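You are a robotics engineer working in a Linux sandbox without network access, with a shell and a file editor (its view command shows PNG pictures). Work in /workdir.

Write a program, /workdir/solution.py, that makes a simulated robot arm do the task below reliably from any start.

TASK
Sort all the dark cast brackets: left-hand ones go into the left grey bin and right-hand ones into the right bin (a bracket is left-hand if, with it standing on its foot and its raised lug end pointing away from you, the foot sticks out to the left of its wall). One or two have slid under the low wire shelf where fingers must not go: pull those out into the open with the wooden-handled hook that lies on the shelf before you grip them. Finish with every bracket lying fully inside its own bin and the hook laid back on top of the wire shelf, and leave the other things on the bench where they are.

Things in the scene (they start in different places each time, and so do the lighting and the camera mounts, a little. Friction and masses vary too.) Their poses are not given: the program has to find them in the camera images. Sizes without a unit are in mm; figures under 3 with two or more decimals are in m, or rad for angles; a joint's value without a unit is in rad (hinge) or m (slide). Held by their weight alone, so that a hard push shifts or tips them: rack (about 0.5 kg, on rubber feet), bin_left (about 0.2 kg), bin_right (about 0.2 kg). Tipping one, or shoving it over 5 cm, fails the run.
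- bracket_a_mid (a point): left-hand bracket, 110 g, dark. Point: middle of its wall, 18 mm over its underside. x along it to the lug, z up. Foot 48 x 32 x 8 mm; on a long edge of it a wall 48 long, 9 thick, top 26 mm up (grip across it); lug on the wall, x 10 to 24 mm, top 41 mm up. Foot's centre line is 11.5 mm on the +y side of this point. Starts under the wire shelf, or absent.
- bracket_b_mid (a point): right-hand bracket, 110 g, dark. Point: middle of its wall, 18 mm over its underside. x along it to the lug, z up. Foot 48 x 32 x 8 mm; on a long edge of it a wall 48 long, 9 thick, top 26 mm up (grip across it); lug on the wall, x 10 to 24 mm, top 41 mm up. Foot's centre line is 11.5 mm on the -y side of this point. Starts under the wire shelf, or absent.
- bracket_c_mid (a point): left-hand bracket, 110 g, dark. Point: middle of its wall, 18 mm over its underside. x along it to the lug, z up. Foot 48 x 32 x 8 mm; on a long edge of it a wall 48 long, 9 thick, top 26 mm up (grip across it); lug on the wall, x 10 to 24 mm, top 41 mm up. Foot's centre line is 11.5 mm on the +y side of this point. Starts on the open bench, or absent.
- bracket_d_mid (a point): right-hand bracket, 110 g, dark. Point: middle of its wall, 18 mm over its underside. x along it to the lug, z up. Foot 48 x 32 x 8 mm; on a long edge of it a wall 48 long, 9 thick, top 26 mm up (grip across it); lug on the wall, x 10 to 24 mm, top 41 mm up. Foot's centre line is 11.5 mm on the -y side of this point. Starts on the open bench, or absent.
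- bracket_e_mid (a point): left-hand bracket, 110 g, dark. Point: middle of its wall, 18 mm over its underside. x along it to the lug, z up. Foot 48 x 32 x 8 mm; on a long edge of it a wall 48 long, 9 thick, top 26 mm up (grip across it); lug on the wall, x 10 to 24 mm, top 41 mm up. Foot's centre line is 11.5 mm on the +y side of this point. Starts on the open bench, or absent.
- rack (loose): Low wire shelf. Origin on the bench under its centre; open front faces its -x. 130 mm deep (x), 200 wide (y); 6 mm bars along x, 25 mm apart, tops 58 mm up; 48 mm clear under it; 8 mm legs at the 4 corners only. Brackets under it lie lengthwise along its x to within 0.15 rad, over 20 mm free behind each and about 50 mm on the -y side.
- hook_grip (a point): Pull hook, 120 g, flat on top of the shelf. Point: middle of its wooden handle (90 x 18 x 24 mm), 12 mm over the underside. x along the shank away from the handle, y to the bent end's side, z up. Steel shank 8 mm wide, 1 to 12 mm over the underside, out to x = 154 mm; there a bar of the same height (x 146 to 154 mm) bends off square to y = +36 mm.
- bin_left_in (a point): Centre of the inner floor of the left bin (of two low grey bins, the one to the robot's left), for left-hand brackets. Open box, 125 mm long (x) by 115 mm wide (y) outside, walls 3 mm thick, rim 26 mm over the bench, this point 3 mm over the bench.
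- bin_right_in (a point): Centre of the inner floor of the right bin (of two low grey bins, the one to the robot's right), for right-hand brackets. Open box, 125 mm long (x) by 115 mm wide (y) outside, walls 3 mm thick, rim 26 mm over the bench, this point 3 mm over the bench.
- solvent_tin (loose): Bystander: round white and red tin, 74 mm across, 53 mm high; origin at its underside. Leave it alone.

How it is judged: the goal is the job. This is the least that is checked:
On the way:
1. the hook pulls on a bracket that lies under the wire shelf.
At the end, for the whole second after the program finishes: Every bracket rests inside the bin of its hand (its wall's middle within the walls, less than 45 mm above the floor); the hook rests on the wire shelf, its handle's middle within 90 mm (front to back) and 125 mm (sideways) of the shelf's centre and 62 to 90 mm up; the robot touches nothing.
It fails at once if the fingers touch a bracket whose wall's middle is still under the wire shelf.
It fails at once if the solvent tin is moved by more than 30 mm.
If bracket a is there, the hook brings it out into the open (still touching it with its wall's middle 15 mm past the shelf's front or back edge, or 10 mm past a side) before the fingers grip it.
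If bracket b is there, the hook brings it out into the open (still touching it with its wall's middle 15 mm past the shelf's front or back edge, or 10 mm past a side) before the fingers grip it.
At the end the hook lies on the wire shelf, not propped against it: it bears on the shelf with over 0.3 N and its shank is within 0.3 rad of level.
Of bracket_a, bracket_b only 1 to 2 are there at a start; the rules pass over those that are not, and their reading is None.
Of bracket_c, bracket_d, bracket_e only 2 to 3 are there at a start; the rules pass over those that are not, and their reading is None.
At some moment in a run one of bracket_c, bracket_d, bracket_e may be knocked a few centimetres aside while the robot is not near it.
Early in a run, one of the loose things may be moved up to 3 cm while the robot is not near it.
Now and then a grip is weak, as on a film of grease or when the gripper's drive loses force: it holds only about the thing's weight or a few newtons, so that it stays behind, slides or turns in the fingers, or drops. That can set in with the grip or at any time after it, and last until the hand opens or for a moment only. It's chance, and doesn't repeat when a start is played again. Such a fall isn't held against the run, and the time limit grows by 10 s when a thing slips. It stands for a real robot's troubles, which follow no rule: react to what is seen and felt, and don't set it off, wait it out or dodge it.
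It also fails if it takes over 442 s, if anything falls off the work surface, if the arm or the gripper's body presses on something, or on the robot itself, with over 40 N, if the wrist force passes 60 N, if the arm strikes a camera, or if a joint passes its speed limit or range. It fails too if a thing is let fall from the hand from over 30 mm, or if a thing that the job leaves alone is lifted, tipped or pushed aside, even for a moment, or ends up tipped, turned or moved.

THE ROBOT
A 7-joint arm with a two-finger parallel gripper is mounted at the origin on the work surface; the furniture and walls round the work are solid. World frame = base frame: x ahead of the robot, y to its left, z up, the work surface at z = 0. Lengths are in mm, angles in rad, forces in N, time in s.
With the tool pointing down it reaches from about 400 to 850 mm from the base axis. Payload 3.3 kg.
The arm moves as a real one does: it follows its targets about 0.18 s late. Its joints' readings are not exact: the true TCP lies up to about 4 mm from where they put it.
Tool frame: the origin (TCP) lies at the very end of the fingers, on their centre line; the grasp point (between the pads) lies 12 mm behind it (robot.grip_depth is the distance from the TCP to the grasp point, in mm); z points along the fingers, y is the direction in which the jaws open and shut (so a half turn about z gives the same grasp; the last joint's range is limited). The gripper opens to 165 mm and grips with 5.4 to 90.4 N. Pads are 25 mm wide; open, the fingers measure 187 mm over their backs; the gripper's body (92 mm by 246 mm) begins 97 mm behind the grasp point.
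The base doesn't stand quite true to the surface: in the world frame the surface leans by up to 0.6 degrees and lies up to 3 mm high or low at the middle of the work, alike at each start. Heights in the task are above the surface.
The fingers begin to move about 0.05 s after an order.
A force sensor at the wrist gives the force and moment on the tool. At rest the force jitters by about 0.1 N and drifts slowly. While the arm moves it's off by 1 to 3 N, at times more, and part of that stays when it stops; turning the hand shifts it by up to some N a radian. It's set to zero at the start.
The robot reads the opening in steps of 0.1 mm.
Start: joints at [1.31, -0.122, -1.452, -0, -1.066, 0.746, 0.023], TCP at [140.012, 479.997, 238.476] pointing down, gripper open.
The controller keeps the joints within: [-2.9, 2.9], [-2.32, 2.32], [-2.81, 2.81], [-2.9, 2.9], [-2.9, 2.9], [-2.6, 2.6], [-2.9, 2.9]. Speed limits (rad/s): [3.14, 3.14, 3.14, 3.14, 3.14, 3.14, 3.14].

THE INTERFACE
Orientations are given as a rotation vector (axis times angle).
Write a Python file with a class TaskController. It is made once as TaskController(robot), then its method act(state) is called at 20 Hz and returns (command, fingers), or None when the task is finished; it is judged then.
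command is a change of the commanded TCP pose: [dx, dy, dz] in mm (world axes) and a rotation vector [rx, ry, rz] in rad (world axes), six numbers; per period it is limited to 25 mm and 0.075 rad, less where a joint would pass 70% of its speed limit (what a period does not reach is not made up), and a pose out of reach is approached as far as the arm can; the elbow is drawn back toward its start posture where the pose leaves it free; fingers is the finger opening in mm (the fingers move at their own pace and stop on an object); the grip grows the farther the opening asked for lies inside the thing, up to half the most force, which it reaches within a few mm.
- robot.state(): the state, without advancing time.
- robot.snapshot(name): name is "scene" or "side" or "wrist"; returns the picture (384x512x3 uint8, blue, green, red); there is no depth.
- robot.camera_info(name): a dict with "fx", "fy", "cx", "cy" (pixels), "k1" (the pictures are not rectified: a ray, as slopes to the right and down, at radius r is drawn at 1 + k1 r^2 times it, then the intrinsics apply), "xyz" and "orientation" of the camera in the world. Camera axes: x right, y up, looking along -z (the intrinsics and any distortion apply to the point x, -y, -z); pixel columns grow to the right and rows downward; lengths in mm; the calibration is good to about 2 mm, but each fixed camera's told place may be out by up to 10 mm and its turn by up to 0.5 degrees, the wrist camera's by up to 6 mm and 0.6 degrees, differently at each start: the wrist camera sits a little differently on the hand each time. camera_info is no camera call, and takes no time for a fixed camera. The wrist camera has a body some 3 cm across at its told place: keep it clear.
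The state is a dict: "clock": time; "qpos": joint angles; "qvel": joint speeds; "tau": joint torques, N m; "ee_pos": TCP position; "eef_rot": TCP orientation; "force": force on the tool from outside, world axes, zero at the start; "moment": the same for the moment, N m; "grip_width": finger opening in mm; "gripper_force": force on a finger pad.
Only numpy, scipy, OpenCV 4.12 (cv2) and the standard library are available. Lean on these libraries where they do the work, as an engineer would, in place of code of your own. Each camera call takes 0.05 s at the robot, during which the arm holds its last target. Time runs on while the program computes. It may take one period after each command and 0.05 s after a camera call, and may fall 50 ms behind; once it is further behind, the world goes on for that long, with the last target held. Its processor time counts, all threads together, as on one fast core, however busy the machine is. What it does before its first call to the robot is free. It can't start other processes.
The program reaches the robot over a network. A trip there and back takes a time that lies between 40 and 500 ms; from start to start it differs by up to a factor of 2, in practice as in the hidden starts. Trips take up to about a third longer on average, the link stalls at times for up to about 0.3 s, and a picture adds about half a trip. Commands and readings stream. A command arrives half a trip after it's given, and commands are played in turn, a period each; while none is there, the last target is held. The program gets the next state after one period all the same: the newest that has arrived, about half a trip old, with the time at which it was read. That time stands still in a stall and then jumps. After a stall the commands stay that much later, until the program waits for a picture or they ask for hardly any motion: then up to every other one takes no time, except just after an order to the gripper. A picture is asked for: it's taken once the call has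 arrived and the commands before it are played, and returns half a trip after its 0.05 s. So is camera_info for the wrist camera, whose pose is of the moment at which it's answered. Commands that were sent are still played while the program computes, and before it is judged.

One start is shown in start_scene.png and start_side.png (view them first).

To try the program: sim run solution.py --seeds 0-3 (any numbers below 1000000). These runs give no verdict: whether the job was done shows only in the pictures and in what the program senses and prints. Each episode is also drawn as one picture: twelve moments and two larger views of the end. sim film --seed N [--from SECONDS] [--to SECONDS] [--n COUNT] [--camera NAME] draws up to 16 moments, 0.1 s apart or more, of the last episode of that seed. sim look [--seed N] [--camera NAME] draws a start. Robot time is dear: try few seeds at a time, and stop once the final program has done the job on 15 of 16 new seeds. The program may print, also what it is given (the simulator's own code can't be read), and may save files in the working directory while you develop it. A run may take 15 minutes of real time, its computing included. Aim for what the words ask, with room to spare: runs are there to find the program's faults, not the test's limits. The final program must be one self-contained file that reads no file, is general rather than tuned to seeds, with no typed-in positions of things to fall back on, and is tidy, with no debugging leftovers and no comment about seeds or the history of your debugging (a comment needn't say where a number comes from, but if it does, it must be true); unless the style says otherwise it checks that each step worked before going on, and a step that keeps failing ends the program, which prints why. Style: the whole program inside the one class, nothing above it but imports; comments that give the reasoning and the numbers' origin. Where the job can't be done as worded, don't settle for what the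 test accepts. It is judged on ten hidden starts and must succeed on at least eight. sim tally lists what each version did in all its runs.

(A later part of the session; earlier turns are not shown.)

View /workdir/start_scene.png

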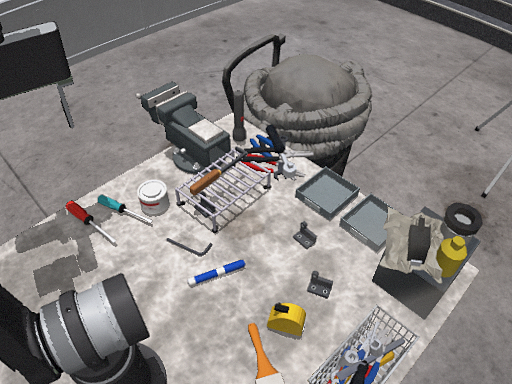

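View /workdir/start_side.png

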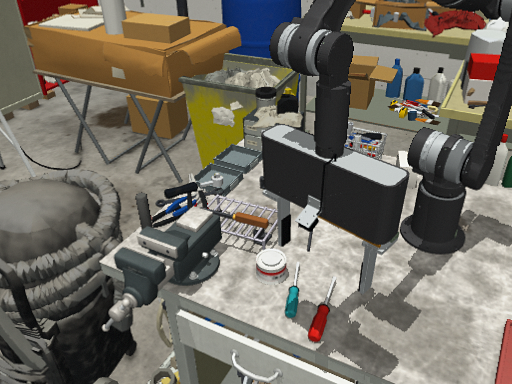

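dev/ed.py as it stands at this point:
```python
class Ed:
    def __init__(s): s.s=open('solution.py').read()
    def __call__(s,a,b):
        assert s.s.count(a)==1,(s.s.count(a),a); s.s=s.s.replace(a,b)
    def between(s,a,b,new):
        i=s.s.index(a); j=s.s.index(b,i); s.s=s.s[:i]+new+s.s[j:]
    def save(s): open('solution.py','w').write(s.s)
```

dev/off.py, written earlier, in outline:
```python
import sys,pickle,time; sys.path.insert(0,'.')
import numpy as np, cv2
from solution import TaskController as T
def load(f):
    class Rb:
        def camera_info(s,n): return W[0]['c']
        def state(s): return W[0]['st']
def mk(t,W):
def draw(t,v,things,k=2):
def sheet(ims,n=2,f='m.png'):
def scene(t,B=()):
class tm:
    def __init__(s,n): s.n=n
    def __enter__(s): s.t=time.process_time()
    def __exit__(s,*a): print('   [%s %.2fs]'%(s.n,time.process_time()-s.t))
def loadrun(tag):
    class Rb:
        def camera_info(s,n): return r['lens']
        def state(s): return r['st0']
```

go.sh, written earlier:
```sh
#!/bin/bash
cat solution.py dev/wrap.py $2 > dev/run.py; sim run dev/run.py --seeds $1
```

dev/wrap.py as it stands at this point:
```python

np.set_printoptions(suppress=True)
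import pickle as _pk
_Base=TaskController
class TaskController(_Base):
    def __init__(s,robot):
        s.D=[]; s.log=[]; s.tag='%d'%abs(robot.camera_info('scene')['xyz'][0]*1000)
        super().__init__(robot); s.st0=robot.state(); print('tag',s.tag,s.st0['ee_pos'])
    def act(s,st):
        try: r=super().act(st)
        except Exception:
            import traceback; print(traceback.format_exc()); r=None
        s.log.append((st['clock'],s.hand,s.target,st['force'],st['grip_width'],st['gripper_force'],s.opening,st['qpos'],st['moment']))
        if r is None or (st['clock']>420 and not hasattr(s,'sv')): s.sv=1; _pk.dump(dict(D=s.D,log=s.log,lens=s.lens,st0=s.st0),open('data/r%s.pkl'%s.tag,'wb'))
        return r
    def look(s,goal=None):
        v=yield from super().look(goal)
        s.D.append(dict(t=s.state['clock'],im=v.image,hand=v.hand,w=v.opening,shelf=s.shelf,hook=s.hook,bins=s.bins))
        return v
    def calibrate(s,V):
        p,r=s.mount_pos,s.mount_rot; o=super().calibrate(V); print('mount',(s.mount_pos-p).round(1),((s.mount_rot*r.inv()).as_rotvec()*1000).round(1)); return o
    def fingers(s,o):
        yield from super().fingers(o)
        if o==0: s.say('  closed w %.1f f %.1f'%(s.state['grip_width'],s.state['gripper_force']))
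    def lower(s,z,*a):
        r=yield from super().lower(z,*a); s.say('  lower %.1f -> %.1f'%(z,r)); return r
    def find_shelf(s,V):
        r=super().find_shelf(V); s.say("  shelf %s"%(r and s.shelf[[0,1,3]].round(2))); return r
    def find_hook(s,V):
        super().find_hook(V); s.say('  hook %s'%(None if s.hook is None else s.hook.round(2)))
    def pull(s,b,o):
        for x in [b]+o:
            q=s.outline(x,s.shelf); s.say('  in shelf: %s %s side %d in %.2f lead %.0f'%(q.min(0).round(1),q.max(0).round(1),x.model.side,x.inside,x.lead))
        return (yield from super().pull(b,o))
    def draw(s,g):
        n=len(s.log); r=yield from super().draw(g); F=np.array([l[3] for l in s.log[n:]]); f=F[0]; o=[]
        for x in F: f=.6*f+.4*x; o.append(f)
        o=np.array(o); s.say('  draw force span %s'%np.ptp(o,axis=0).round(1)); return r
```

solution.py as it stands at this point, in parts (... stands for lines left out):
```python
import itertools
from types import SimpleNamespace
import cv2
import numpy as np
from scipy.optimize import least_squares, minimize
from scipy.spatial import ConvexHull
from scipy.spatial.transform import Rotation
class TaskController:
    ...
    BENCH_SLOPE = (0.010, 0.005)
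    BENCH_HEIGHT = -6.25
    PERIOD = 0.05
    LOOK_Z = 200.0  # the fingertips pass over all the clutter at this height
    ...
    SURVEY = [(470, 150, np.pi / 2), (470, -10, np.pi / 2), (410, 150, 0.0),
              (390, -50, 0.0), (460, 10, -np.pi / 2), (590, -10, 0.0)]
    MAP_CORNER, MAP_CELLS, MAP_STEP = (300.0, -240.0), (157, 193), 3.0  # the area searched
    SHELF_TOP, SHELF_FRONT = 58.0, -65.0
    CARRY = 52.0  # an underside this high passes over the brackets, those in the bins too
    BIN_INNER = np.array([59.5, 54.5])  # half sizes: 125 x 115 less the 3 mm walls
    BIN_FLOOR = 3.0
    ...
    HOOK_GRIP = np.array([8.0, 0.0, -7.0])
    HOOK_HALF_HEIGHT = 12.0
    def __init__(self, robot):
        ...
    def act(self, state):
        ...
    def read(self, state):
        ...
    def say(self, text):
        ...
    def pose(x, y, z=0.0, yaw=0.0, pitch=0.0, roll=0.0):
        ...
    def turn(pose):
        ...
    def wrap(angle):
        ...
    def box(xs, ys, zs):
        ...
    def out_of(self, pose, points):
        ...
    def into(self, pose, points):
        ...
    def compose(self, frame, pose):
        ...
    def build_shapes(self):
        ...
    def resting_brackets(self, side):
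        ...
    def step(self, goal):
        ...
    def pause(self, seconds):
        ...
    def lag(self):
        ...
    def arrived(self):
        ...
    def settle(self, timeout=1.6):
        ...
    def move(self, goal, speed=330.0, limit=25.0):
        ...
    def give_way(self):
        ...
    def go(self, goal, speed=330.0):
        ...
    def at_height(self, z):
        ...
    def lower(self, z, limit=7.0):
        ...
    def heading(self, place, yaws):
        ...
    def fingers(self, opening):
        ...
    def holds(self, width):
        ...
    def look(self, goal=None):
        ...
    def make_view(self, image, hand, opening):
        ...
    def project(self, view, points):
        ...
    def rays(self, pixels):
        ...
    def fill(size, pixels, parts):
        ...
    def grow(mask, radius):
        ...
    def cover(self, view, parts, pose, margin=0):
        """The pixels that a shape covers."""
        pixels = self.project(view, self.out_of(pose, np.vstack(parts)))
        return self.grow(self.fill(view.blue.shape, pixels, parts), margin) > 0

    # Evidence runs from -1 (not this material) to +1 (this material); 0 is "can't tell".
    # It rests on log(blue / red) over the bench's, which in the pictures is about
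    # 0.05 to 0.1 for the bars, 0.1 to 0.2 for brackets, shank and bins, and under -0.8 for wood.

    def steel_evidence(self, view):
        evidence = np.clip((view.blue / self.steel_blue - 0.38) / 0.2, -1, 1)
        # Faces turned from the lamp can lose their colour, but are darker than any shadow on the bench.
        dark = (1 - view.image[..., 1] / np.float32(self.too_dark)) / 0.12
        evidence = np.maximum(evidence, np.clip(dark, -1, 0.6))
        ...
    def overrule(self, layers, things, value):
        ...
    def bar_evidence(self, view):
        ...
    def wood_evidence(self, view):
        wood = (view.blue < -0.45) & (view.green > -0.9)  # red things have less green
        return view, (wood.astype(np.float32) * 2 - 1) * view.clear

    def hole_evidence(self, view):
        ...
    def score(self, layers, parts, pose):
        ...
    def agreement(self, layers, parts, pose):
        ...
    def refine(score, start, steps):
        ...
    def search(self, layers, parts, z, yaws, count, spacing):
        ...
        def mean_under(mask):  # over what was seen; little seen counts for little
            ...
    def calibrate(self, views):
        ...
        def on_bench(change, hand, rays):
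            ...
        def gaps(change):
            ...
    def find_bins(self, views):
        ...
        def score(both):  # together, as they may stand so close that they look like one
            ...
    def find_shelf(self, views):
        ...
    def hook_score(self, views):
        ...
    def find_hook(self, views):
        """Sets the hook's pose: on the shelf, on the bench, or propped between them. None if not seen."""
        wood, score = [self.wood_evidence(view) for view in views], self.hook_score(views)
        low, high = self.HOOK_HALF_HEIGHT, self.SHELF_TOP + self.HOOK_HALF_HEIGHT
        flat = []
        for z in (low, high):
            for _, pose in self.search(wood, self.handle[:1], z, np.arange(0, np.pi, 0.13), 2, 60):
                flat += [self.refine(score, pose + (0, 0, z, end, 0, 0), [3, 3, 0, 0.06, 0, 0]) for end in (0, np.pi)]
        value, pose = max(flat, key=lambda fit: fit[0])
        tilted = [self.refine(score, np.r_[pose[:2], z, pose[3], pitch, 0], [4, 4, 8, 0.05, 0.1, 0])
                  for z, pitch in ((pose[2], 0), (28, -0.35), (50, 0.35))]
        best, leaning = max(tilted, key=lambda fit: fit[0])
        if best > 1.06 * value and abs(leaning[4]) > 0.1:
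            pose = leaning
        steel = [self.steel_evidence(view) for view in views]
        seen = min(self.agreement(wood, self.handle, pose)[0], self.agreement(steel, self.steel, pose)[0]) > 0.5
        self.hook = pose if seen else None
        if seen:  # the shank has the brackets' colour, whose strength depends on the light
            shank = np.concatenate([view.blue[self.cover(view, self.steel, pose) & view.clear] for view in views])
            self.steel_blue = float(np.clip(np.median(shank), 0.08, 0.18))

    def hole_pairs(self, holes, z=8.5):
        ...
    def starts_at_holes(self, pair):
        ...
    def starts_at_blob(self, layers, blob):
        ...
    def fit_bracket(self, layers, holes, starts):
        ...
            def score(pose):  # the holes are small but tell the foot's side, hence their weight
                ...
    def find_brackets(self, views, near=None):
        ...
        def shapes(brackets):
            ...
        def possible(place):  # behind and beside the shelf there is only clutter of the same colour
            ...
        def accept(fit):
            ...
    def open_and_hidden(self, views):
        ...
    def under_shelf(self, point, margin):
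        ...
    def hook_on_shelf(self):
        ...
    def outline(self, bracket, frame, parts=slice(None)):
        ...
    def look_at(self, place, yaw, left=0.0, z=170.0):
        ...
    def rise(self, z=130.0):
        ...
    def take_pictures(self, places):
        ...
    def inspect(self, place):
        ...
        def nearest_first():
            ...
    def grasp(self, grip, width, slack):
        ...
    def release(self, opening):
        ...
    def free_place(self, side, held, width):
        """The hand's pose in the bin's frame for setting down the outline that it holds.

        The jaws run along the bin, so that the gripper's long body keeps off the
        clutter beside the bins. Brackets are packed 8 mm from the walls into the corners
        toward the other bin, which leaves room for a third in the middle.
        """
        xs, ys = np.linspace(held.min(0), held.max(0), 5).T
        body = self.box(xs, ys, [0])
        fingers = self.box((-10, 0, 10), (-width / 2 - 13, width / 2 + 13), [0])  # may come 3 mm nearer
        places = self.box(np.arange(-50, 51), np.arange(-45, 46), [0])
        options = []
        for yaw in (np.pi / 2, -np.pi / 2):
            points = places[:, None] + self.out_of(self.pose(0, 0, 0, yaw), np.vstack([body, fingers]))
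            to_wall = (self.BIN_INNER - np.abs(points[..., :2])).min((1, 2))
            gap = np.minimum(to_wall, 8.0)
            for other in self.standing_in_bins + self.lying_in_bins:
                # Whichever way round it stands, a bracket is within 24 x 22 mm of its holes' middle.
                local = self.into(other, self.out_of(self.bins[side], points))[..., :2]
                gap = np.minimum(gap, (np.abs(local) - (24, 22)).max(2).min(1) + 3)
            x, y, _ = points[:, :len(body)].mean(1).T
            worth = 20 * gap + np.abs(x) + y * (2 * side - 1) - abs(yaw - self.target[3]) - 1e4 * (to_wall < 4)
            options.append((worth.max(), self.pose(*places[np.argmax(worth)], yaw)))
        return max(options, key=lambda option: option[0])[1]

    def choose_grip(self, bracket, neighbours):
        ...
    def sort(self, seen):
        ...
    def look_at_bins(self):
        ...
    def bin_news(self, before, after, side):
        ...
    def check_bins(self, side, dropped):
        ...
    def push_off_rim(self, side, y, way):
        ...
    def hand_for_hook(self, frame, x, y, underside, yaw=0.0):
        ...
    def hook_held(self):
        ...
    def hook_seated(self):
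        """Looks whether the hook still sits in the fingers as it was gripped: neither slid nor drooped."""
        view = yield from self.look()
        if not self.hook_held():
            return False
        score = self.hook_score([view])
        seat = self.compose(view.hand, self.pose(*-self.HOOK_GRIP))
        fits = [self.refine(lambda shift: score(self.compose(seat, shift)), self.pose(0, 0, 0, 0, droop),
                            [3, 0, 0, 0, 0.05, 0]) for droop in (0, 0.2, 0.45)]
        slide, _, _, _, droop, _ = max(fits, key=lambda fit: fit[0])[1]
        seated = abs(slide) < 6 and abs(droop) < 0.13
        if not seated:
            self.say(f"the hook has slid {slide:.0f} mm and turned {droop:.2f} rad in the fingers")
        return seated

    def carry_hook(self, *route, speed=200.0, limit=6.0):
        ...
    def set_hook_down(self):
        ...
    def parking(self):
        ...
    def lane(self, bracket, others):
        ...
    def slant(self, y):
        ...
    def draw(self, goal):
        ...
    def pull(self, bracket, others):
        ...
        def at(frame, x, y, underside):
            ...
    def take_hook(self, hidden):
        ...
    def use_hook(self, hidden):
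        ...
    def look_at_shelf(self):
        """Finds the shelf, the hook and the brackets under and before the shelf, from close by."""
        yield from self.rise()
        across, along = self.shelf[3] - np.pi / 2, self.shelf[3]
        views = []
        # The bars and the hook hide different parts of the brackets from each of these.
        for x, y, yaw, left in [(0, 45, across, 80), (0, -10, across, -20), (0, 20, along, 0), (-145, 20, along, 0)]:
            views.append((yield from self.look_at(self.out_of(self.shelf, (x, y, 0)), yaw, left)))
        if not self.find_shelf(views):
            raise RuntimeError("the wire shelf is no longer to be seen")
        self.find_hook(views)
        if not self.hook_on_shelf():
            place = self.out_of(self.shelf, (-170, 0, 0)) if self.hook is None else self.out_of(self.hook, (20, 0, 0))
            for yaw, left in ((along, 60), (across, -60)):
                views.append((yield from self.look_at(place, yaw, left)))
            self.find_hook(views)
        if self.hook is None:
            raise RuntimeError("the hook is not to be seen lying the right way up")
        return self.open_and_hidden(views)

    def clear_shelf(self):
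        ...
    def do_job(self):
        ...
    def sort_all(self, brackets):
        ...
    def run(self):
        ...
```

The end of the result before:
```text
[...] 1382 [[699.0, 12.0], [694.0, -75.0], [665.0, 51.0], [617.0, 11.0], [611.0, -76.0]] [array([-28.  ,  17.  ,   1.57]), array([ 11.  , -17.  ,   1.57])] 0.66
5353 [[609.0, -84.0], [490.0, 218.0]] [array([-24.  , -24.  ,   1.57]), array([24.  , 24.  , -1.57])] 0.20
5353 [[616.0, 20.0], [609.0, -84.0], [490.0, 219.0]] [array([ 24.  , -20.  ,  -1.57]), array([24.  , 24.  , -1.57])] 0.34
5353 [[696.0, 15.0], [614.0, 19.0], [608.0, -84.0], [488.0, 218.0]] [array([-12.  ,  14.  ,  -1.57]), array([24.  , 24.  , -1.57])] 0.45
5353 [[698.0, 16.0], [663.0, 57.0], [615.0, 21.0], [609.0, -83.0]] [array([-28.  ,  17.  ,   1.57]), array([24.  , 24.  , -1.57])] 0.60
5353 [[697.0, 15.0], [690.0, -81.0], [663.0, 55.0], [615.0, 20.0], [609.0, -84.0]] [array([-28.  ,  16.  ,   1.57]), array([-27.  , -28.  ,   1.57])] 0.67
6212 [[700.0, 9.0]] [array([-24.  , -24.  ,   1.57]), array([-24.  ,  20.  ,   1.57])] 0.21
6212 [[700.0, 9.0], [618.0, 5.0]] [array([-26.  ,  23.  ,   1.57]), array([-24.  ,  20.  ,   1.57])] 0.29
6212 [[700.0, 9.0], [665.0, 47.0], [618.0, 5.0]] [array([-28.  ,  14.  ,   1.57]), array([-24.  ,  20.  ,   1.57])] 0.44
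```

```bash
cd /workdir; python3 - <<'E'
import sys; sys.path.insert(0,'dev')
from ed import Ed
rep=Ed()
rep.between("        fingers = self.box((-10","            options.append((worth.max()",'''        fingers = self.box((-13, 0, 13), (-width / 2 - 15, width / 2 + 15), [0])
        places = self.box(np.arange(-45, 46), np.arange(-40, 41), [0])
        options = []
        for yaw in (np.pi / 2, -np.pi / 2):
            points = places[:, None] + self.out_of(self.pose(0, 0, 0, yaw), np.vstack([body, fingers]))
            to_wall = (self.BIN_INNER - np.abs(points[..., :2])).min(2)
            gaps = np.minimum(to_wall, 8.0)
            for other in self.standing_in_bins + self.lying_in_bins:
                # Whichever way round it stands, a bracket is within 24 x 22 mm of its holes' middle.
                # Grazing it matters less than landing on the rim, so 4 mm from it is enough.
                local = self.into(other, self.out_of(self.bins[side], points))[..., :2]
                gaps = np.minimum(gaps, (np.abs(local) - (24, 22)).max(2) + 4)
            x, y, _ = points[:, :len(body)].mean(1).T
            worth = (20 * gaps.min(1) + 5 * gaps[:, len(body):].min(1) - 1e4 * (to_wall.min(1) < 4)
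                     + np.abs(x) + y * (2 * side - 1) - abs(yaw - self.target[3]))
''')
rep.save()
from off import *
for tag in ('1470','5829','5353'):
    t,V,r=loadrun(tag)
    for v in [v for v in V if abs(v.hand[0]-590)<2][0:4]:
        t.find_bins([v]); P=t.hole_pairs([t.hole_evidence(v)],11.5); t.standing_in_bins=[p for p in P if p[0]>600]
        m=t.bracket_models[0]; b=type('B',(),dict(pose=np.zeros(6),model=m)); t0=time.process_time()
        print(tag,[t.into(t.bins[0],p[:3])[:2].round().tolist() for p in P],[t.free_place(s,t.outline(b,m.grips[0][0]),9)[[0,1,3]] for s in (0,1)],'%.2f'%(time.process_time()-t0))
E
sed -i 's/s.say(.  lower %.1f -> %.1f.%(z,r));/r>z+1.6 and s.say("  lower %.1f -> %.1f"%(z,r));/; s/if o==0: s.say/if o==0 and s.state["gripper_force"]<44: s.say/' dev/wrap.py; time dev/go.sh 9,10,12
```

```text
1470 [] [array([-24.  , -24.  ,   1.57]), array([-24.  ,  20.  ,   1.57])] 0.56
1470 [[-14.0, 14.0]] [array([ 25.  , -21.  ,  -1.57]), array([-24.  ,  20.  ,   1.57])] 0.41
1470 [[42.0, -112.0], [-14.0, 14.0]] [array([ 25.  , -21.  ,  -1.57]), array([-24.  ,  20.  ,   1.57])] 0.45
1470 [[42.0, -112.0], [-14.0, 14.0]] [array([ 25.  , -21.  ,  -1.57]), array([-24.  ,  20.  ,   1.57])] 0.31
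5829 [[-175.0, 171.0]] [array([-24.  , -24.  ,   1.57]), array([-24.  ,  20.  ,   1.57])] 0.11
5829 [[-42.0, -23.0], [-175.0, 171.0]] [array([ 24.  , -20.  ,  -1.57]), array([-24.  ,  20.  ,   1.57])] 0.22
5829 [[40.0, -24.0], [-42.0, -24.0], [-175.0, 170.0]] [array([-12.  ,  18.  ,  -1.57]), array([-24.  ,  20.  ,   1.57])] 0.31
5829 [[40.0, -24.0], [-42.0, -24.0], [-43.0, -114.0], [-176.0, 170.0]] [array([-12.  ,  18.  ,  -1.57]), array([24.  , 24.  , -1.57])] 0.35
5353 [[-176.0, 170.0]] [array([-24.  , -24.  ,   1.57]), array([-24.  ,  20.  ,   1.57])] 0.12
5353 [[-44.0, -127.0], [-175.0, 170.0]] [array([-24.  , -24.  ,   1.57]), array([24.  , 24.  , -1.57])] 0.20
5353 [[-41.0, -23.0], [-43.0, -127.0], [-176.0, 171.0]] [array([ 24.  , -20.  ,  -1.57]), array([24.  , 24.  , -1.57])] 0.31
5353 [[41.0, -24.0], [-42.0, -23.0], [-43.0, -127.0], [-176.0, 170.0]] [array([-12.  ,  18.  ,  -1.57]), array([24.  , 24.  , -1.57])] 0.35
seed 9: ran (440.39 s, 48.67 s of it while the program computed)
  peaks (forces smoothed over 0.04 s; joint_speed as a share of its limit): {'wrist_N': 7.14, 'joint_speed': 0.57}
  printed:
    tag 1470 [138.98771904 479.55742224 235.85903778]
    mount [ 2.7  1.1 -3.8] [ 8.9 11.4  1. ]
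      24.4 s    shelf [471.29 214.79   1.66]
      24.4 s    hook [412.5  218.44  70.     0.23   0.     0.  ]
      24.4 s  3 in the open, 2 under the shelf
      39.7 s  bracket at [502. -10.]: left-hand, standing (fit 0.64, lead 210)
      62.2 s  1 in the left bin
      68.6 s  bracket at [ 407. -114.]: right-hand, standing (fit 0.66, lead 220)
      90.6 s  1 in the right bin
      98.7 s  bracket at [445.  64.]: left-hand, standing (fit 0.65, lead 157)
     123.7 s  2 in the left bin
     134.0 s    shelf [471.45 214.29   1.66]
     134.0 s    hook [413.43 218.88  70.     0.22   0.     0.  ]
     134.0 s  2 under the shelf, hook on the shelf
     147.5 s  pulling out the bracket at [405. 197.]
     147.5 s    in shelf: [-38.2  54. ] [13.5 91.8] side 0 in 0.60 lead 49
     147.5 s    in shelf: [-38.8 -41.4] [11.5 -5.7] side 1 in 0.78 lead 46
     162.9 s    draw force span [1.  1.  0.8]
     164.2 s  pulling out the bracket at [491. 203.]
     164.2 s    in shelf: [-38.8 -41.4] [11.5 -5.7] side 1 in 0.78 lead 46
     178.1 s    draw force span [1.1 1.2 1. ]
     198.6 s    shelf [471.47 214.44   1.66]
     198.6 s    hook [415.22 196.15  70.     0.1    0.     0.  ]
     198.6 s  0 under the shelf, hook on the shelf
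     208.6 s  bracket at [500.  86.]: right-hand, standing (fit 0.69, lead 188)
     232.8 s  2 in the right bin
     240.5 s  bracket at [437.  81.]: left-hand, standing (fit 0.66, lead 153)
     262.9 s  3 in the left bin
     273.4 s    shelf [471.39 214.7    1.66]
     273.4 s    hook None
     273.4 s  0 in the open, 0 under the shelf
     285.9 s    shelf [471.27 214.74   1.66]
     285.9 s    hook [414.99 196.02  70.     0.1    0.     0.  ]
     285.9 s  0 under the shelf, hook on the shelf
     299.9 s    shelf [471.42 214.47   1.66]
     299.9 s    hook None
     299.9 s  0 in the open, 0 under the shelf
     312.5 s    shelf [471.34 214.57   1.66]
     312.5 s    hook [415.   196.54  70.     0.09   0.     0.  ]
     312.5 s  0 under the shelf, hook on the shelf
     327.4 s    shelf [471.39 214.77   1.66]
     327.4 s    hook None
     327.4 s  0 in the open, 0 under the shelf
     341.5 s    shelf [471.44 214.14   1.66]
     341.5 s    hook [415.16 196.11  70.     0.1    0.     0.  ]
     341.5 s  0 under the shelf, hook on the shelf
     355.6 s    shelf [471.42 214.61   1.66]
     355.6 s    hook None
     355.6 s  0 in the open, 0 under the shelf
     370.1 s    shelf [471.51 214.82   1.66]
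     370.1 s    hook [415.54 196.51  70.     0.1    0.     0.  ]
     370.1 s  0 under the shelf, hook on the shelf
     384.9 s    shelf [471.4  214.66   1.66]
     384.9 s    hook None
     384.9 s  0 in the open, 0 under the shelf
     397.8 s    shelf [471.34 214.7    1.66]
     397.8 s    hook [415.85 196.16  70.     0.1    0.     0.  ]
     397.8 s  0 under the shelf, hook on the shelf
     411.4 s    shelf [471.43 214.49   1.66]
     411.4 s    hook None
     411.4 s  0 in the open, 0 under the shelf
     424.6 s    shelf [471.46 214.08   1.66]
     424.6 s    hook [415.82 196.04  70.     0.1    0.     0.  ]
     424.6 s  0 under the shelf, hook on the shelf
     438.8 s  stopped: a bracket could not be sorted
seed 10: ran (261.64 s, 21.54 s of it while the program computed)
  peaks (forces smoothed over 0.04 s; joint_speed as a share of its limit): {'wrist_N': 6.66, 'joint_speed': 0.55}
  printed:
    tag 5829 [138.99002596 479.55932323 235.86453468]
    mount [ 4.3 -2.7  0.7] [-1.2  2.6  2.6]
      22.7 s    shelf [472.13 212.03   1.57]
      22.7 s    hook [428.86 213.17  70.     0.11   0.     0.  ]
      22.7 s  2 in the open, 2 under the shelf
      34.8 s  bracket at [434.  62.]: left-hand, standing (fit 0.83, lead 192)
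      53.3 s  1 in the left bin
      59.8 s  bracket at [ 412. -102.]: left-hand, standing (fit 0.83, lead 205)
      81.0 s  2 in the left bin
      90.0 s    shelf [472.47 211.96   1.57]
      90.0 s    hook [429.67 213.31  70.     0.11   0.     0.  ]
      90.0 s  2 under the shelf, hook on the shelf
      99.6 s  bracket at [536. -19.]: right-hand, standing (fit 0.84, lead 216)
     119.5 s  1 in the right bin
     128.4 s    shelf [472.63 212.44   1.57]
     128.4 s    hook [429.44 213.15  70.     0.11   0.     0.  ]
     128.4 s  2 under the shelf, hook on the shelf
     140.6 s  pulling out the bracket at [394. 214.]
     140.6 s    in shelf: [-24.9  54.7] [26.5 92. ] side 1 in 0.84 lead 173
     140.6 s    in shelf: [-27.9 -37.7] [21.4 -3.7] side 0 in 0.85 lead 54
     155.5 s    draw force span [1.1 0.8 0.7]
     156.8 s  pulling out the bracket at [499. 210.]
     156.8 s    in shelf: [-27.9 -37.7] [21.4 -3.7] side 0 in 0.85 lead 54
     170.2 s    draw force span [0.8 0.9 1. ]
     189.0 s    shelf [472.22 212.12   1.57]
     189.0 s    hook [416.43 199.66  70.     0.     0.     0.  ]
     189.0 s  0 under the shelf, hook on the shelf
     197.8 s  bracket at [496.  83.]: left-hand, standing (fit 0.84, lead 176)
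     220.4 s  3 in the left bin
     227.6 s  bracket at [418.  81.]: right-hand, standing (fit 0.82, lead 184)
     248.2 s  2 in the right bin
     257.8 s    shelf [472.38 212.29   1.57]
     257.8 s    hook [416.13 199.88  70.     0.     0.     0.  ]
     257.8 s  0 in the open, 0 under the shelf
     257.8 s  done: 3 left-hand and 2 right-hand brackets sorted
seed 12: ran (336.67 s, 29.07 s of it while the program computed)
  peaks (forces smoothed over 0.04 s; joint_speed as a share of its limit): {'wrist_N': 24.6, 'joint_speed': 0.53}
  printed:
    tag 22820 [138.98999443 479.56131914 235.86912734]
    mount [-1.8  0.3 -5.7] [ 0.4 -0.4  7.2]
      23.3 s    shelf [461.97 230.88   1.57]
      23.3 s    hook [416.51 226.3   70.     6.1    0.     0.  ]
      23.3 s  2 in the open, 2 under the shelf
      37.3 s  bracket at [435.  64.]: right-hand, standing (fit 0.77, lead 249)
      58.9 s  1 in the right bin
      67.8 s  bracket at [ 404. -126.]: left-hand, standing (fit 0.79, lead 263)
      89.2 s  1 in the left bin
      98.6 s    shelf [462.34 232.64   1.57]
      98.6 s    hook [417.46 225.75  70.     6.1    0.     0.  ]
      98.6 s  2 under the shelf, hook on the shelf
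     116.3 s  bracket at [574.  -0.]: left-hand, standing (fit 0.82, lead 137)
     137.7 s  2 in the left bin
     147.1 s    shelf [462.36 231.75   1.57]
     147.1 s    hook [417.18 225.74  70.     6.1    0.     0.  ]
     147.1 s  2 under the shelf, hook on the shelf
     156.4 s    closed w 17.9 f 5.1
     167.3 s    shelf [462.23 232.01   1.57]
     167.3 s    hook [417.03 223.94  70.     6.11   0.     0.  ]
     167.3 s  2 under the shelf, hook on the shelf
     179.8 s  pulling out the bracket at [387. 222.]
     179.8 s    in shelf: [-36.2  53.5] [13.  87.4] side 1 in 0.84 lead 132
     179.8 s    in shelf: [-15.9 -38. ] [32.9 -4.7] side 0 in 0.73 lead 80
     186.0 s    lower 4.0 -> 8.6
     186.0 s  the hook touched down too early
     186.3 s    lower 4.0 -> 8.5
     197.1 s    shelf [462.44 232.06   1.57]
     197.1 s    hook [450.52   0.08  12.     1.58   0.     0.  ]
     203.6 s    hook [450.49   0.06  12.     1.58   0.     0.  ]
     203.6 s  2 under the shelf, hook off the shelf
     214.5 s  pulling out the bracket at [387. 222.]
     214.5 s    in shelf: [-36.5  53.9] [12.6 87.6] side 1 in 0.85 lead 219
     214.5 s    in shelf: [-15.7 -36.5] [32.5 -4.2] side 0 in 0.73 lead 184
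     227.0 s    draw force span [1.6 1.3 1.4]
     228.3 s  pulling out the bracket at [488. 242.]
     228.3 s    in shelf: [-15.7 -36.5] [32.5 -4.2] side 0 in 0.73 lead 184
     242.2 s    draw force span [1.3 1.3 1.2]
     262.0 s    shelf [462.28 231.87   1.57]
     262.0 s    hook [406.8  218.97  70.     0.01   0.     0.  ]
     262.0 s  0 under the shelf, hook on the shelf
     270.6 s  bracket at [488. 103.]: left-hand, standing (fit 0.81, lead 249)
     293.3 s  3 in the left bin
     301.0 s  bracket at [410. 104.]: right-hand, standing (fit 0.72, lead 179)
     323.4 s  2 in the right bin
     333.4 s    shelf [462.05 230.97   1.57]
     333.4 s    hook [406.44 220.04  70.    -0.     0.     0.  ]
     333.4 s  0 in the open, 0 under the shelf
     333.4 s  done: 3 left-hand and 2 right-hand brackets sorted
seed 9 drawn, picture: /workdir/pics/film_14_9.png
seed 10 drawn, picture: /workdir/pics/film_14_10.png
seed 12 drawn, picture: /workdir/pics/film_14_12.png
3 run

real	12m49.988s
user	0m0.035s
sys	0m0.033s
```

```bash
cd /workdir; cat > dev/t4.py <<'E'
from off import *
ims=[]
for tag in sys.argv[1:]:
    t,V,r=loadrun(tag); t.find_bins(V[5:6]); t.find_shelf(V[:6]); t.find_hook(V[:6])
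    for i in [5]+[i for i in range(10,len(V)) if np.linalg.norm(V[i].hand[:3]-(470,150,200))<2][:1]:
        vs=V[:6] if i==5 else V[i-3:i+1]; t.find_hook(vs); h=t.hook if t.hook is not None else vs[0].d['hook']
        wood=[t.wood_evidence(v) for v in vs]
        print(tag,t.hook,t.agreement(wood,t.handle,h),t.agreement([t.steel_evidence(v) for v in vs],t.steel,h),[t.search(wood,t.handle[:1],z,np.arange(0,np.pi,.13),2,60) for z in (70,)])
        if t.hook is None:
            for v in vs: ims+=[draw(t,v,[(t.handle+t.steel,h,(0,255,0))],1),(t.wood_evidence(v)[1][...,None].repeat(3,2)*127+128).astype(np.uint8)]
if ims: sheet(ims,4)
E
python3 dev/t4.py 1470 5829 22820
```

View /workdir/m.png

```text
1470 [412.5  218.44  70.     0.23   0.     0.  ] [np.float64(0.5382120413541456), np.float64(-1.0)] [np.float64(0.837402727518339), np.float64(-0.21072299187255292)] [[(np.float32(1.4411693), array([414.  , 219.  ,   0.  ,   0.26,   0.  ,   0.  ])), (np.float32(1.2716383), array([ 309.  , -144.  ,    0.  ,    0.13,    0.  ,    0.  ]))]]
1470 None [np.float64(0.46811881188118815), np.float64(-1.0)] [np.float64(0.792486509772291), np.float64(-0.4554620964804639)] [[(np.float32(1.435857), array([417.  , 198.  ,   0.  ,   0.13,   0.  ,   0.  ])), (np.float32(1.339923), array([ 312.  , -144.  ,    0.  ,    0.13,    0.  ,    0.  ]))]]
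5829 [428.86 213.17  70.     0.11   0.     0.  ] [np.float64(0.802189645574318), np.float64(-1.0)] [np.float64(0.8835195460464015), np.float64(-0.011239687809361732)] [[(np.float32(1.7104475), array([432.  , 213.  ,   0.  ,   0.13,   0.  ,   0.  ])), (np.float32(1.2444956), array([ 309., -144.,    0.,    0.,    0.,    0.]))]]
5829 [416.13 199.88  70.     0.     0.     0.  ] [np.float64(0.7995590298657046), np.float64(-1.0)] [np.float64(0.9106382252990167), np.float64(-0.4009408821809138)] [[(np.float32(1.6801147), array([417., 201.,   0.,   0.,   0.,   0.])), (np.float32(1.3373563), array([ 312.  , -144.  ,    0.  ,    0.13,    0.  ,    0.  ]))]]
22820 [416.51 226.3   70.     6.1    0.     0.  ] [np.float64(0.7721207144323547), np.float64(-1.0)] [np.float64(0.8758570745783305), np.float64(-0.3020469730571124)] [[(np.float32(1.6445069), array([420.  , 225.  ,   0.  ,   2.99,   0.  ,   0.  ])), (np.float32(1.2741907), array([ 309.  , -144.  ,    0.  ,    0.13,    0.  ,    0.  ]))]]
22820 [406.44 220.04  70.    -0.     0.     0.  ] [np.float64(0.7639532318552835), np.float64(-1.0)] [np.float64(0.8563150466541519), np.float64(-0.49462389521392996)] [[(np.float32(1.681365), array([408., 219.,   0.,   0.,   0.,   0.])), (np.float32(1.3561904), array([ 312.  , -144.  ,    0.  ,    0.13,    0.  ,    0.  ]))]]
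```

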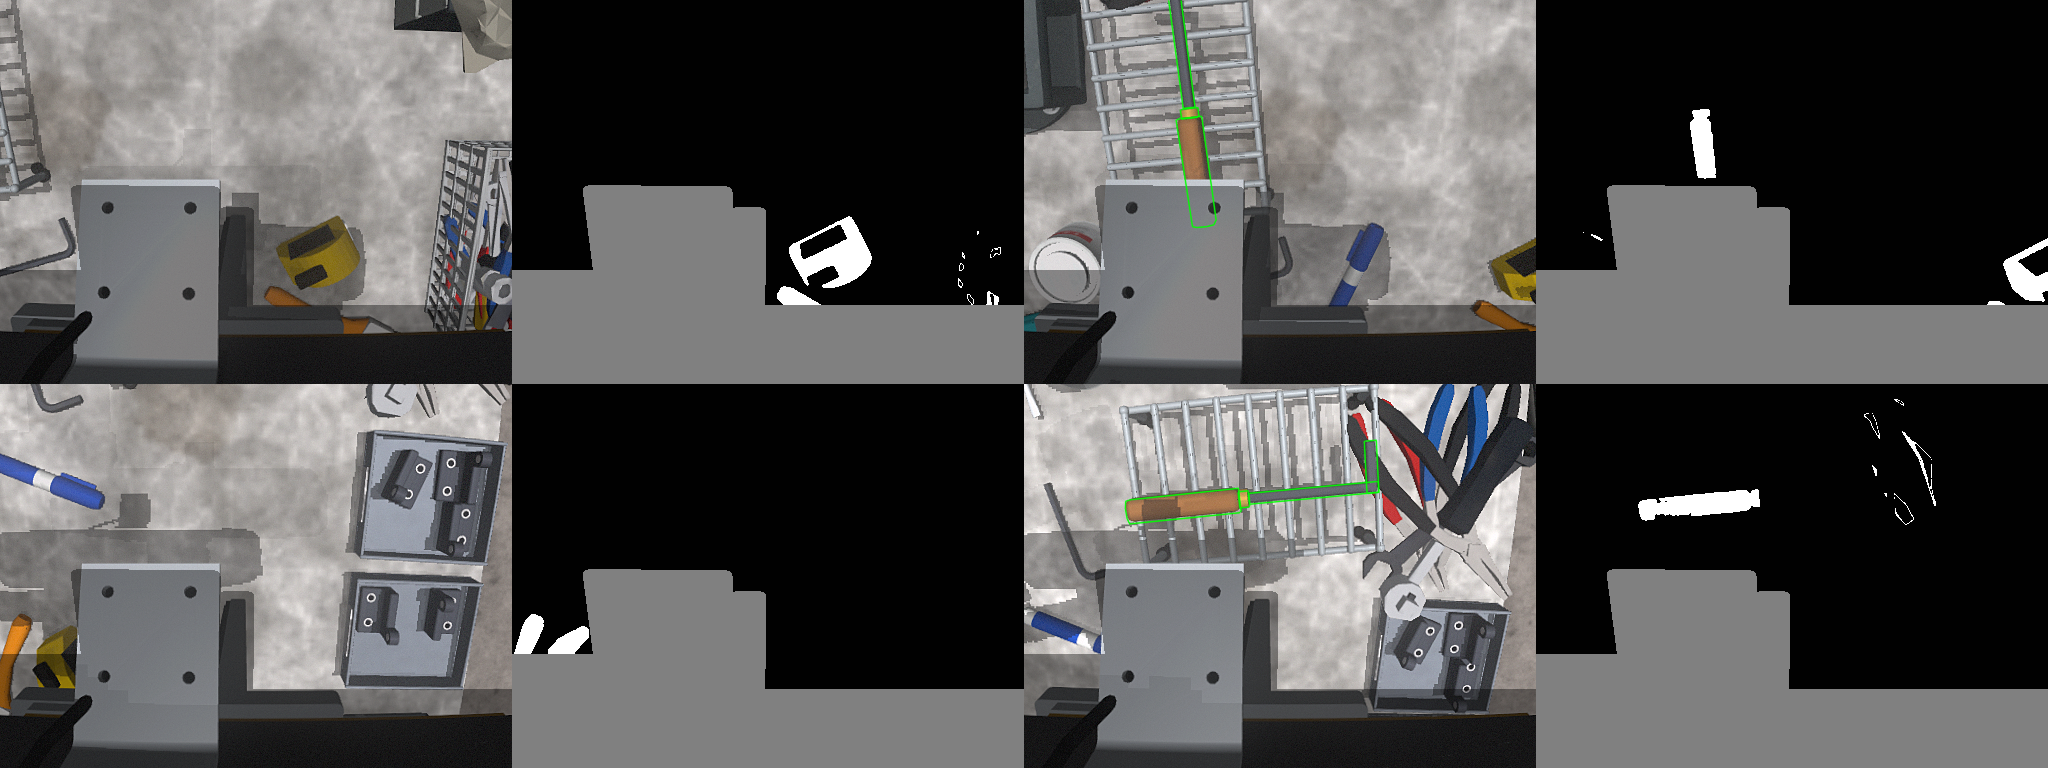

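```bash
cd /workdir; python3 - <<'E'
import sys; sys.path.insert(0,'dev')
from ed import Ed
rep=Ed()
rep("wood = (view.blue < -0.45) & (view.green > -0.9)  # red things have less green","wood = (view.blue < -2.3 * self.steel_blue) & (view.green > -0.9)  # red things have less green")
rep("and under -0.8 for wood","and -0.6 to -0.9 for wood")
rep("hand, 5)\n","hand, 10)\n")
rep("self.steel, pose)[0]) > 0.5","self.steel, pose)[0]) > 0.4")
rep('''        if not self.hook_held():
            return False
        score''','''        if not self.hook_held():
            self.say("the hook slipped from the fingers")
            return False
        score''')
rep('''        total = 0
''','''        total, shelf_done = 0, False
''')
rep('''                self.find_hook(views)
                in_open, hidden = self.open''','''                if not shelf_done:
                    self.find_hook(views)
                in_open, hidden = self.open''')
rep.save()
E
python3 dev/t4.py 1470 5829 | cut -c1-200
cat > dev/fa.py <<'E'
_W=TaskController
class TaskController(_W):
    nb=0; until=-1; trig=None
    def step(s,g):
        c,o=super().step(g)
        if s.trig and s.opening==0 and s.state['grip_width']>5 and s.trig(s): s.trig=None; s.until=10; s.say('  ** DROP at %s'%s.target.round(1))
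        s.until-=1
        return c,(s.state['grip_width']+15 if s.until>=0 else o)
    def grasp(s,grip,w,sl):
        ok=yield from super().grasp(grip,w,sl)
        if ok and w!=18:
            s.nb+=1
            if s.nb in (1,2,3):   # tip it and let it fall
                p=s.at_height(75); p[:2]=(470,-30); yield from s.go(s.at_height(75)); 
                q=p+((0,0,0,0,0,.9) if s.nb==1 else (0,0,0,0,.9,0) if s.nb==2 else (0,0,0,0,0,-.9))+(0,0,25*(s.nb!=2),0,0,0)
                yield from s.go(q); s.trig=lambda s:True; yield from s.pause(1.5); yield from s.go(p)
            if s.nb==5: s.trig=lambda s:s.target[0]>s.bins[0][0]-64
            if s.nb==7: s.trig=lambda s:s.target[0]>s.bins[0][0]-78
        return ok
    def clear_shelf(s):
        in_open,hidden=yield from s.look_at_shelf()
        if in_open: return in_open,False
        raise RuntimeError('test over')
E
cat > dev/fb.py <<'E'
_W=TaskController
class TaskController(_W):
    nb=0; until=-1; trig=None
    def step(s,g):
        c,o=super().step(g)
        if s.trig and s.opening==0 and s.state['grip_width']>5 and s.trig(s): s.trig=None; s.until=10; s.say('  ** DROP at %s'%s.target.round(1))
        s.until-=1
        return c,(s.state['grip_width']+15 if s.until>=0 else o)
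    def grasp(s,grip,w,sl):
        ok=yield from super().grasp(grip,w,sl)
        if ok and w==18:
            s.nb+=1
            if s.nb==1: s.trig=lambda s:s.target[1]<s.shelf[1]-62
            if s.nb==2: s.trig=lambda s:s.target[3]>.8 and s.target[2]>40
            if s.nb==3: s.trig=lambda s:s.target[2]<8 and getattr(s,'dr',0) and s.target[1]<s.shelf[1]-125
            if s.nb==4: s.trig=lambda s:s.target[1]>s.shelf[1]-100 and s.target[2]>70
        return ok
    def draw(s,g):
        s.dr=1; r=yield from super().draw(g); s.dr=0; return r
E
dev/go.sh 2 dev/fa.py; cp data/r1382.pkl data/rfa.pkl; dev/go.sh 11 dev/fb.py; cp data/r6212.pkl data/rfb.pkl
```

```text
1470 [412.68 218.92  70.     0.23   0.     0.  ] [np.float64(0.7989949748743719), np.float64(-1.0)] [np.float64(0.8325191499788521), np.float64(-0.21926616128802023)] [[(np.float32(1.6442482), array([
1470 [415.56 197.32  70.     0.09   0.     0.  ] [np.float64(0.794590197274761), np.float64(-1.0)] [np.float64(0.817314130570188), np.float64(-0.4512251684593251)] [[(np.float32(1.6759185), array([417
5829 [428.93 213.42  70.     0.1    0.     0.  ] [np.float64(0.9129106187929718), np.float64(-1.0)] [np.float64(0.8785009262852059), np.float64(-0.004211380829007263)] [[(np.float32(1.7867041), array(
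5829 [416.17 199.79  70.    -0.     0.     0.  ] [np.float64(0.9143389199255121), np.float64(-1.0)] [np.float64(0.886274965911123), np.float64(-0.4008122072462842)] [[(np.float32(1.7745823), array([42
seed 2: ran (371.53 s, 33.85 s of it while the program computed)
  peaks (forces smoothed over 0.04 s; joint_speed as a share of its limit): {'wrist_N': 6.13, 'joint_speed': 0.61}
  printed:
    tag 1382 [138.98773458 479.55344676 235.85583367]
    mount [ 4.5  2.1 -0.9] [5.9 0.5 7.6]
      25.4 s    shelf [461.67 215.04   1.56]
      25.4 s    hook [407.04 220.35  70.     6.06   0.     0.  ]
      25.4 s  3 in the open, 2 under the shelf
      36.8 s  bracket at [500. -22.]: right-hand, standing (fit 0.81, lead 243)
      45.4 s    ** DROP at [470.  -30.  100.   -0.5   0.    0.9]
      49.2 s  the bracket slipped from the fingers
      60.8 s  bracket at [435.  60.]: left-hand, standing (fit 0.79, lead 275)
      69.2 s    ** DROP at [470.  -30.   75.    0.1   0.9   0. ]
      72.8 s  the bracket slipped from the fingers
      84.6 s  bracket at [382. -90.]: left-hand, standing (fit 0.82, lead 366)
      92.9 s    ** DROP at [470.  -30.  100.    0.6   0.   -0.9]
      97.1 s  the bracket slipped from the fingers
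     112.4 s    shelf [461.81 215.5    1.56]
     112.4 s    hook [407.25 220.84  70.     6.06   0.     0.  ]
     112.4 s  3 in the open, 2 under the shelf
     123.9 s  bracket at [438.  10.]: left-hand, standing (fit 0.83, lead 290)
     148.6 s  1 in the left bin
     157.8 s  bracket at [491. -45.]: left-hand, toppled (fit 0.83, lead 1209)
     168.3 s    ** DROP at [605.7  13.7  66.    1.6   0.    0. ]
     169.6 s  the bracket slipped from the fingers
     182.1 s  bracket at [432. -48.]: right-hand, toppled (fit 0.84, lead 1266)
     204.4 s  1 in the right bin
     214.9 s    shelf [461.78 215.55   1.56]
     214.9 s    hook [407.4  220.45  70.     6.06   0.     0.  ]
     214.9 s  1 in the open, 2 under the shelf
     224.6 s  bracket at [571.  20.]: left-hand, standing (fit 0.82, lead 163)
     233.1 s  the bracket slipped from the fingers
     247.4 s    shelf [461.81 215.5    1.56]
     247.4 s    hook [407.42 220.52  70.     6.06   0.     0.  ]
     247.4 s  1 in the open, 2 under the shelf
     258.6 s  bracket at [570.  39.]: left-hand, standing (fit 0.83, lead 144)
     271.2 s    ** DROP at [591.1   4.7  80.5  -1.6   0.    0. ]
     272.6 s  the bracket slipped from the fingers
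     276.5 s  a dropped bracket leans on the bin's rim: pushing it off
     294.1 s  a dropped bracket leans on the bin's rim: pushing it off
     311.5 s  2 in the left bin
     321.4 s    shelf [461.97 215.31   1.56]
     321.4 s    hook [407.11 220.31  70.     6.06   0.     0.  ]
     330.6 s  bracket at [572.  15.]: left-hand, toppled (fit 0.86, lead 1214)
     357.8 s  3 in the left bin
     367.8 s    shelf [461.99 215.78   1.56]
     367.8 s    hook [407.58 219.98  70.     6.06   0.     0.  ]
     367.8 s  stopped: test over
seed 2 drawn, picture: /workdir/pics/film_15_2.png
1 run
seed 11: stopped at 277.52 s: the force at the wrist passed 60 N (277.52 s, 27.46 s of it while the program computed)
  peaks (forces smoothed over 0.04 s; joint_speed as a share of its limit): {'wrist_N': 63.28, 'joint_speed': 0.56}
  printed:
    tag 6212 [138.98893064 479.55763905 235.86530477]
    mount [4.5 1.6 0.2] [11.  -1.4  4.2]
      25.6 s    shelf [459.9  220.17   1.55]
      25.6 s    hook [401.2  208.18  70.     6.08   0.     0.  ]
      25.6 s  2 in the open, 1 under the shelf
      39.8 s  bracket at [543. -10.]: left-hand, standing (fit 0.82, lead 208)
      63.2 s  1 in the left bin
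      72.9 s  bracket at [ 413. -115.]: left-hand, standing (fit 0.85, lead 252)
      97.2 s  2 in the left bin
     107.3 s    shelf [460.06 220.21   1.55]
     107.3 s    hook [401.29 207.78  70.     6.09   0.     0.  ]
     107.3 s  1 under the shelf, hook on the shelf
     119.4 s    ** DROP at [404.2 157.6  85.   -0.2   0.    0. ]
     120.6 s  the hook slipped from the fingers
     131.7 s    shelf [460.4  222.     1.55]
     131.7 s    hook [398.46 172.99  70.     6.11   0.     0.  ]
     131.7 s  1 under the shelf, hook on the shelf
     145.6 s  pulling out the bracket at [488. 231.]
     145.6 s    in shelf: [-16.  -38.5] [32.3 -6.1] side 0 in 0.82 lead 65
     146.5 s    ** DROP at [470.7  -2.2  69.2   0.9   0.    0. ]
     147.3 s  the hook slipped from the fingers
     158.7 s    shelf [460.16 219.8    1.55]
     158.7 s    hook [447.4   -5.06  12.     0.75   0.     0.  ]
     166.1 s    hook [447.38  -4.41  12.     0.74   0.     0.  ]
     166.1 s  1 under the shelf, hook off the shelf
     175.1 s    closed w 17.9 f 5.1
     175.8 s  pulling out the bracket at [488. 231.]
     175.8 s    in shelf: [-13.7 -38.7] [34.6 -6.2] side 0 in 0.81 lead 120
     176.7 s  the hook slipped from the fingers
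     188.1 s    shelf [460.35 219.95   1.55]
     188.1 s    hook [447.21  -4.27  12.     0.74   0.     0.  ]
     195.0 s    hook [446.93  -3.72  12.     0.74   0.     0.  ]
     195.0 s  1 under the shelf, hook off the shelf
     204.6 s    closed w 17.9 f 4.4
     205.3 s  pulling out the bracket at [488. 231.]
     205.3 s    in shelf: [-14.  -38.3] [34.1 -6.2] side 0 in 0.81 lead 122
     206.2 s  the hook slipped from the fingers
     217.6 s    shelf [460.22 220.33   1.55]
     217.6 s    hook [445.99  -3.19  12.     0.74   0.     0.  ]
     224.3 s    hook [446.16  -3.6   12.     0.75   0.     0.  ]
     224.3 s  1 under the shelf, hook off the shelf
     234.4 s  pulling out the bracket at [488. 231.]
     234.4 s    in shelf: [-14.5 -38.8] [34.1 -5.9] side 0 in 0.83 lead 143
     250.2 s    draw force span [0.8 1.  1.2]
     255.3 s    ** DROP at [402.2 127.1  85.   -0.    0.    0. ]
     256.1 s  the hook slipped from the fingers
     266.2 s    shelf [459.76 220.74   1.56]
     266.2 s    hook [393.1  139.94  12.     0.01   0.     0.  ]
     272.6 s    hook [390.58 139.47  19.32   0.02  -0.14   0.  ]
     272.6 s  0 under the shelf, hook off the shelf
seed 11 drawn, picture: /workdir/pics/film_16_11.png
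1 run
```

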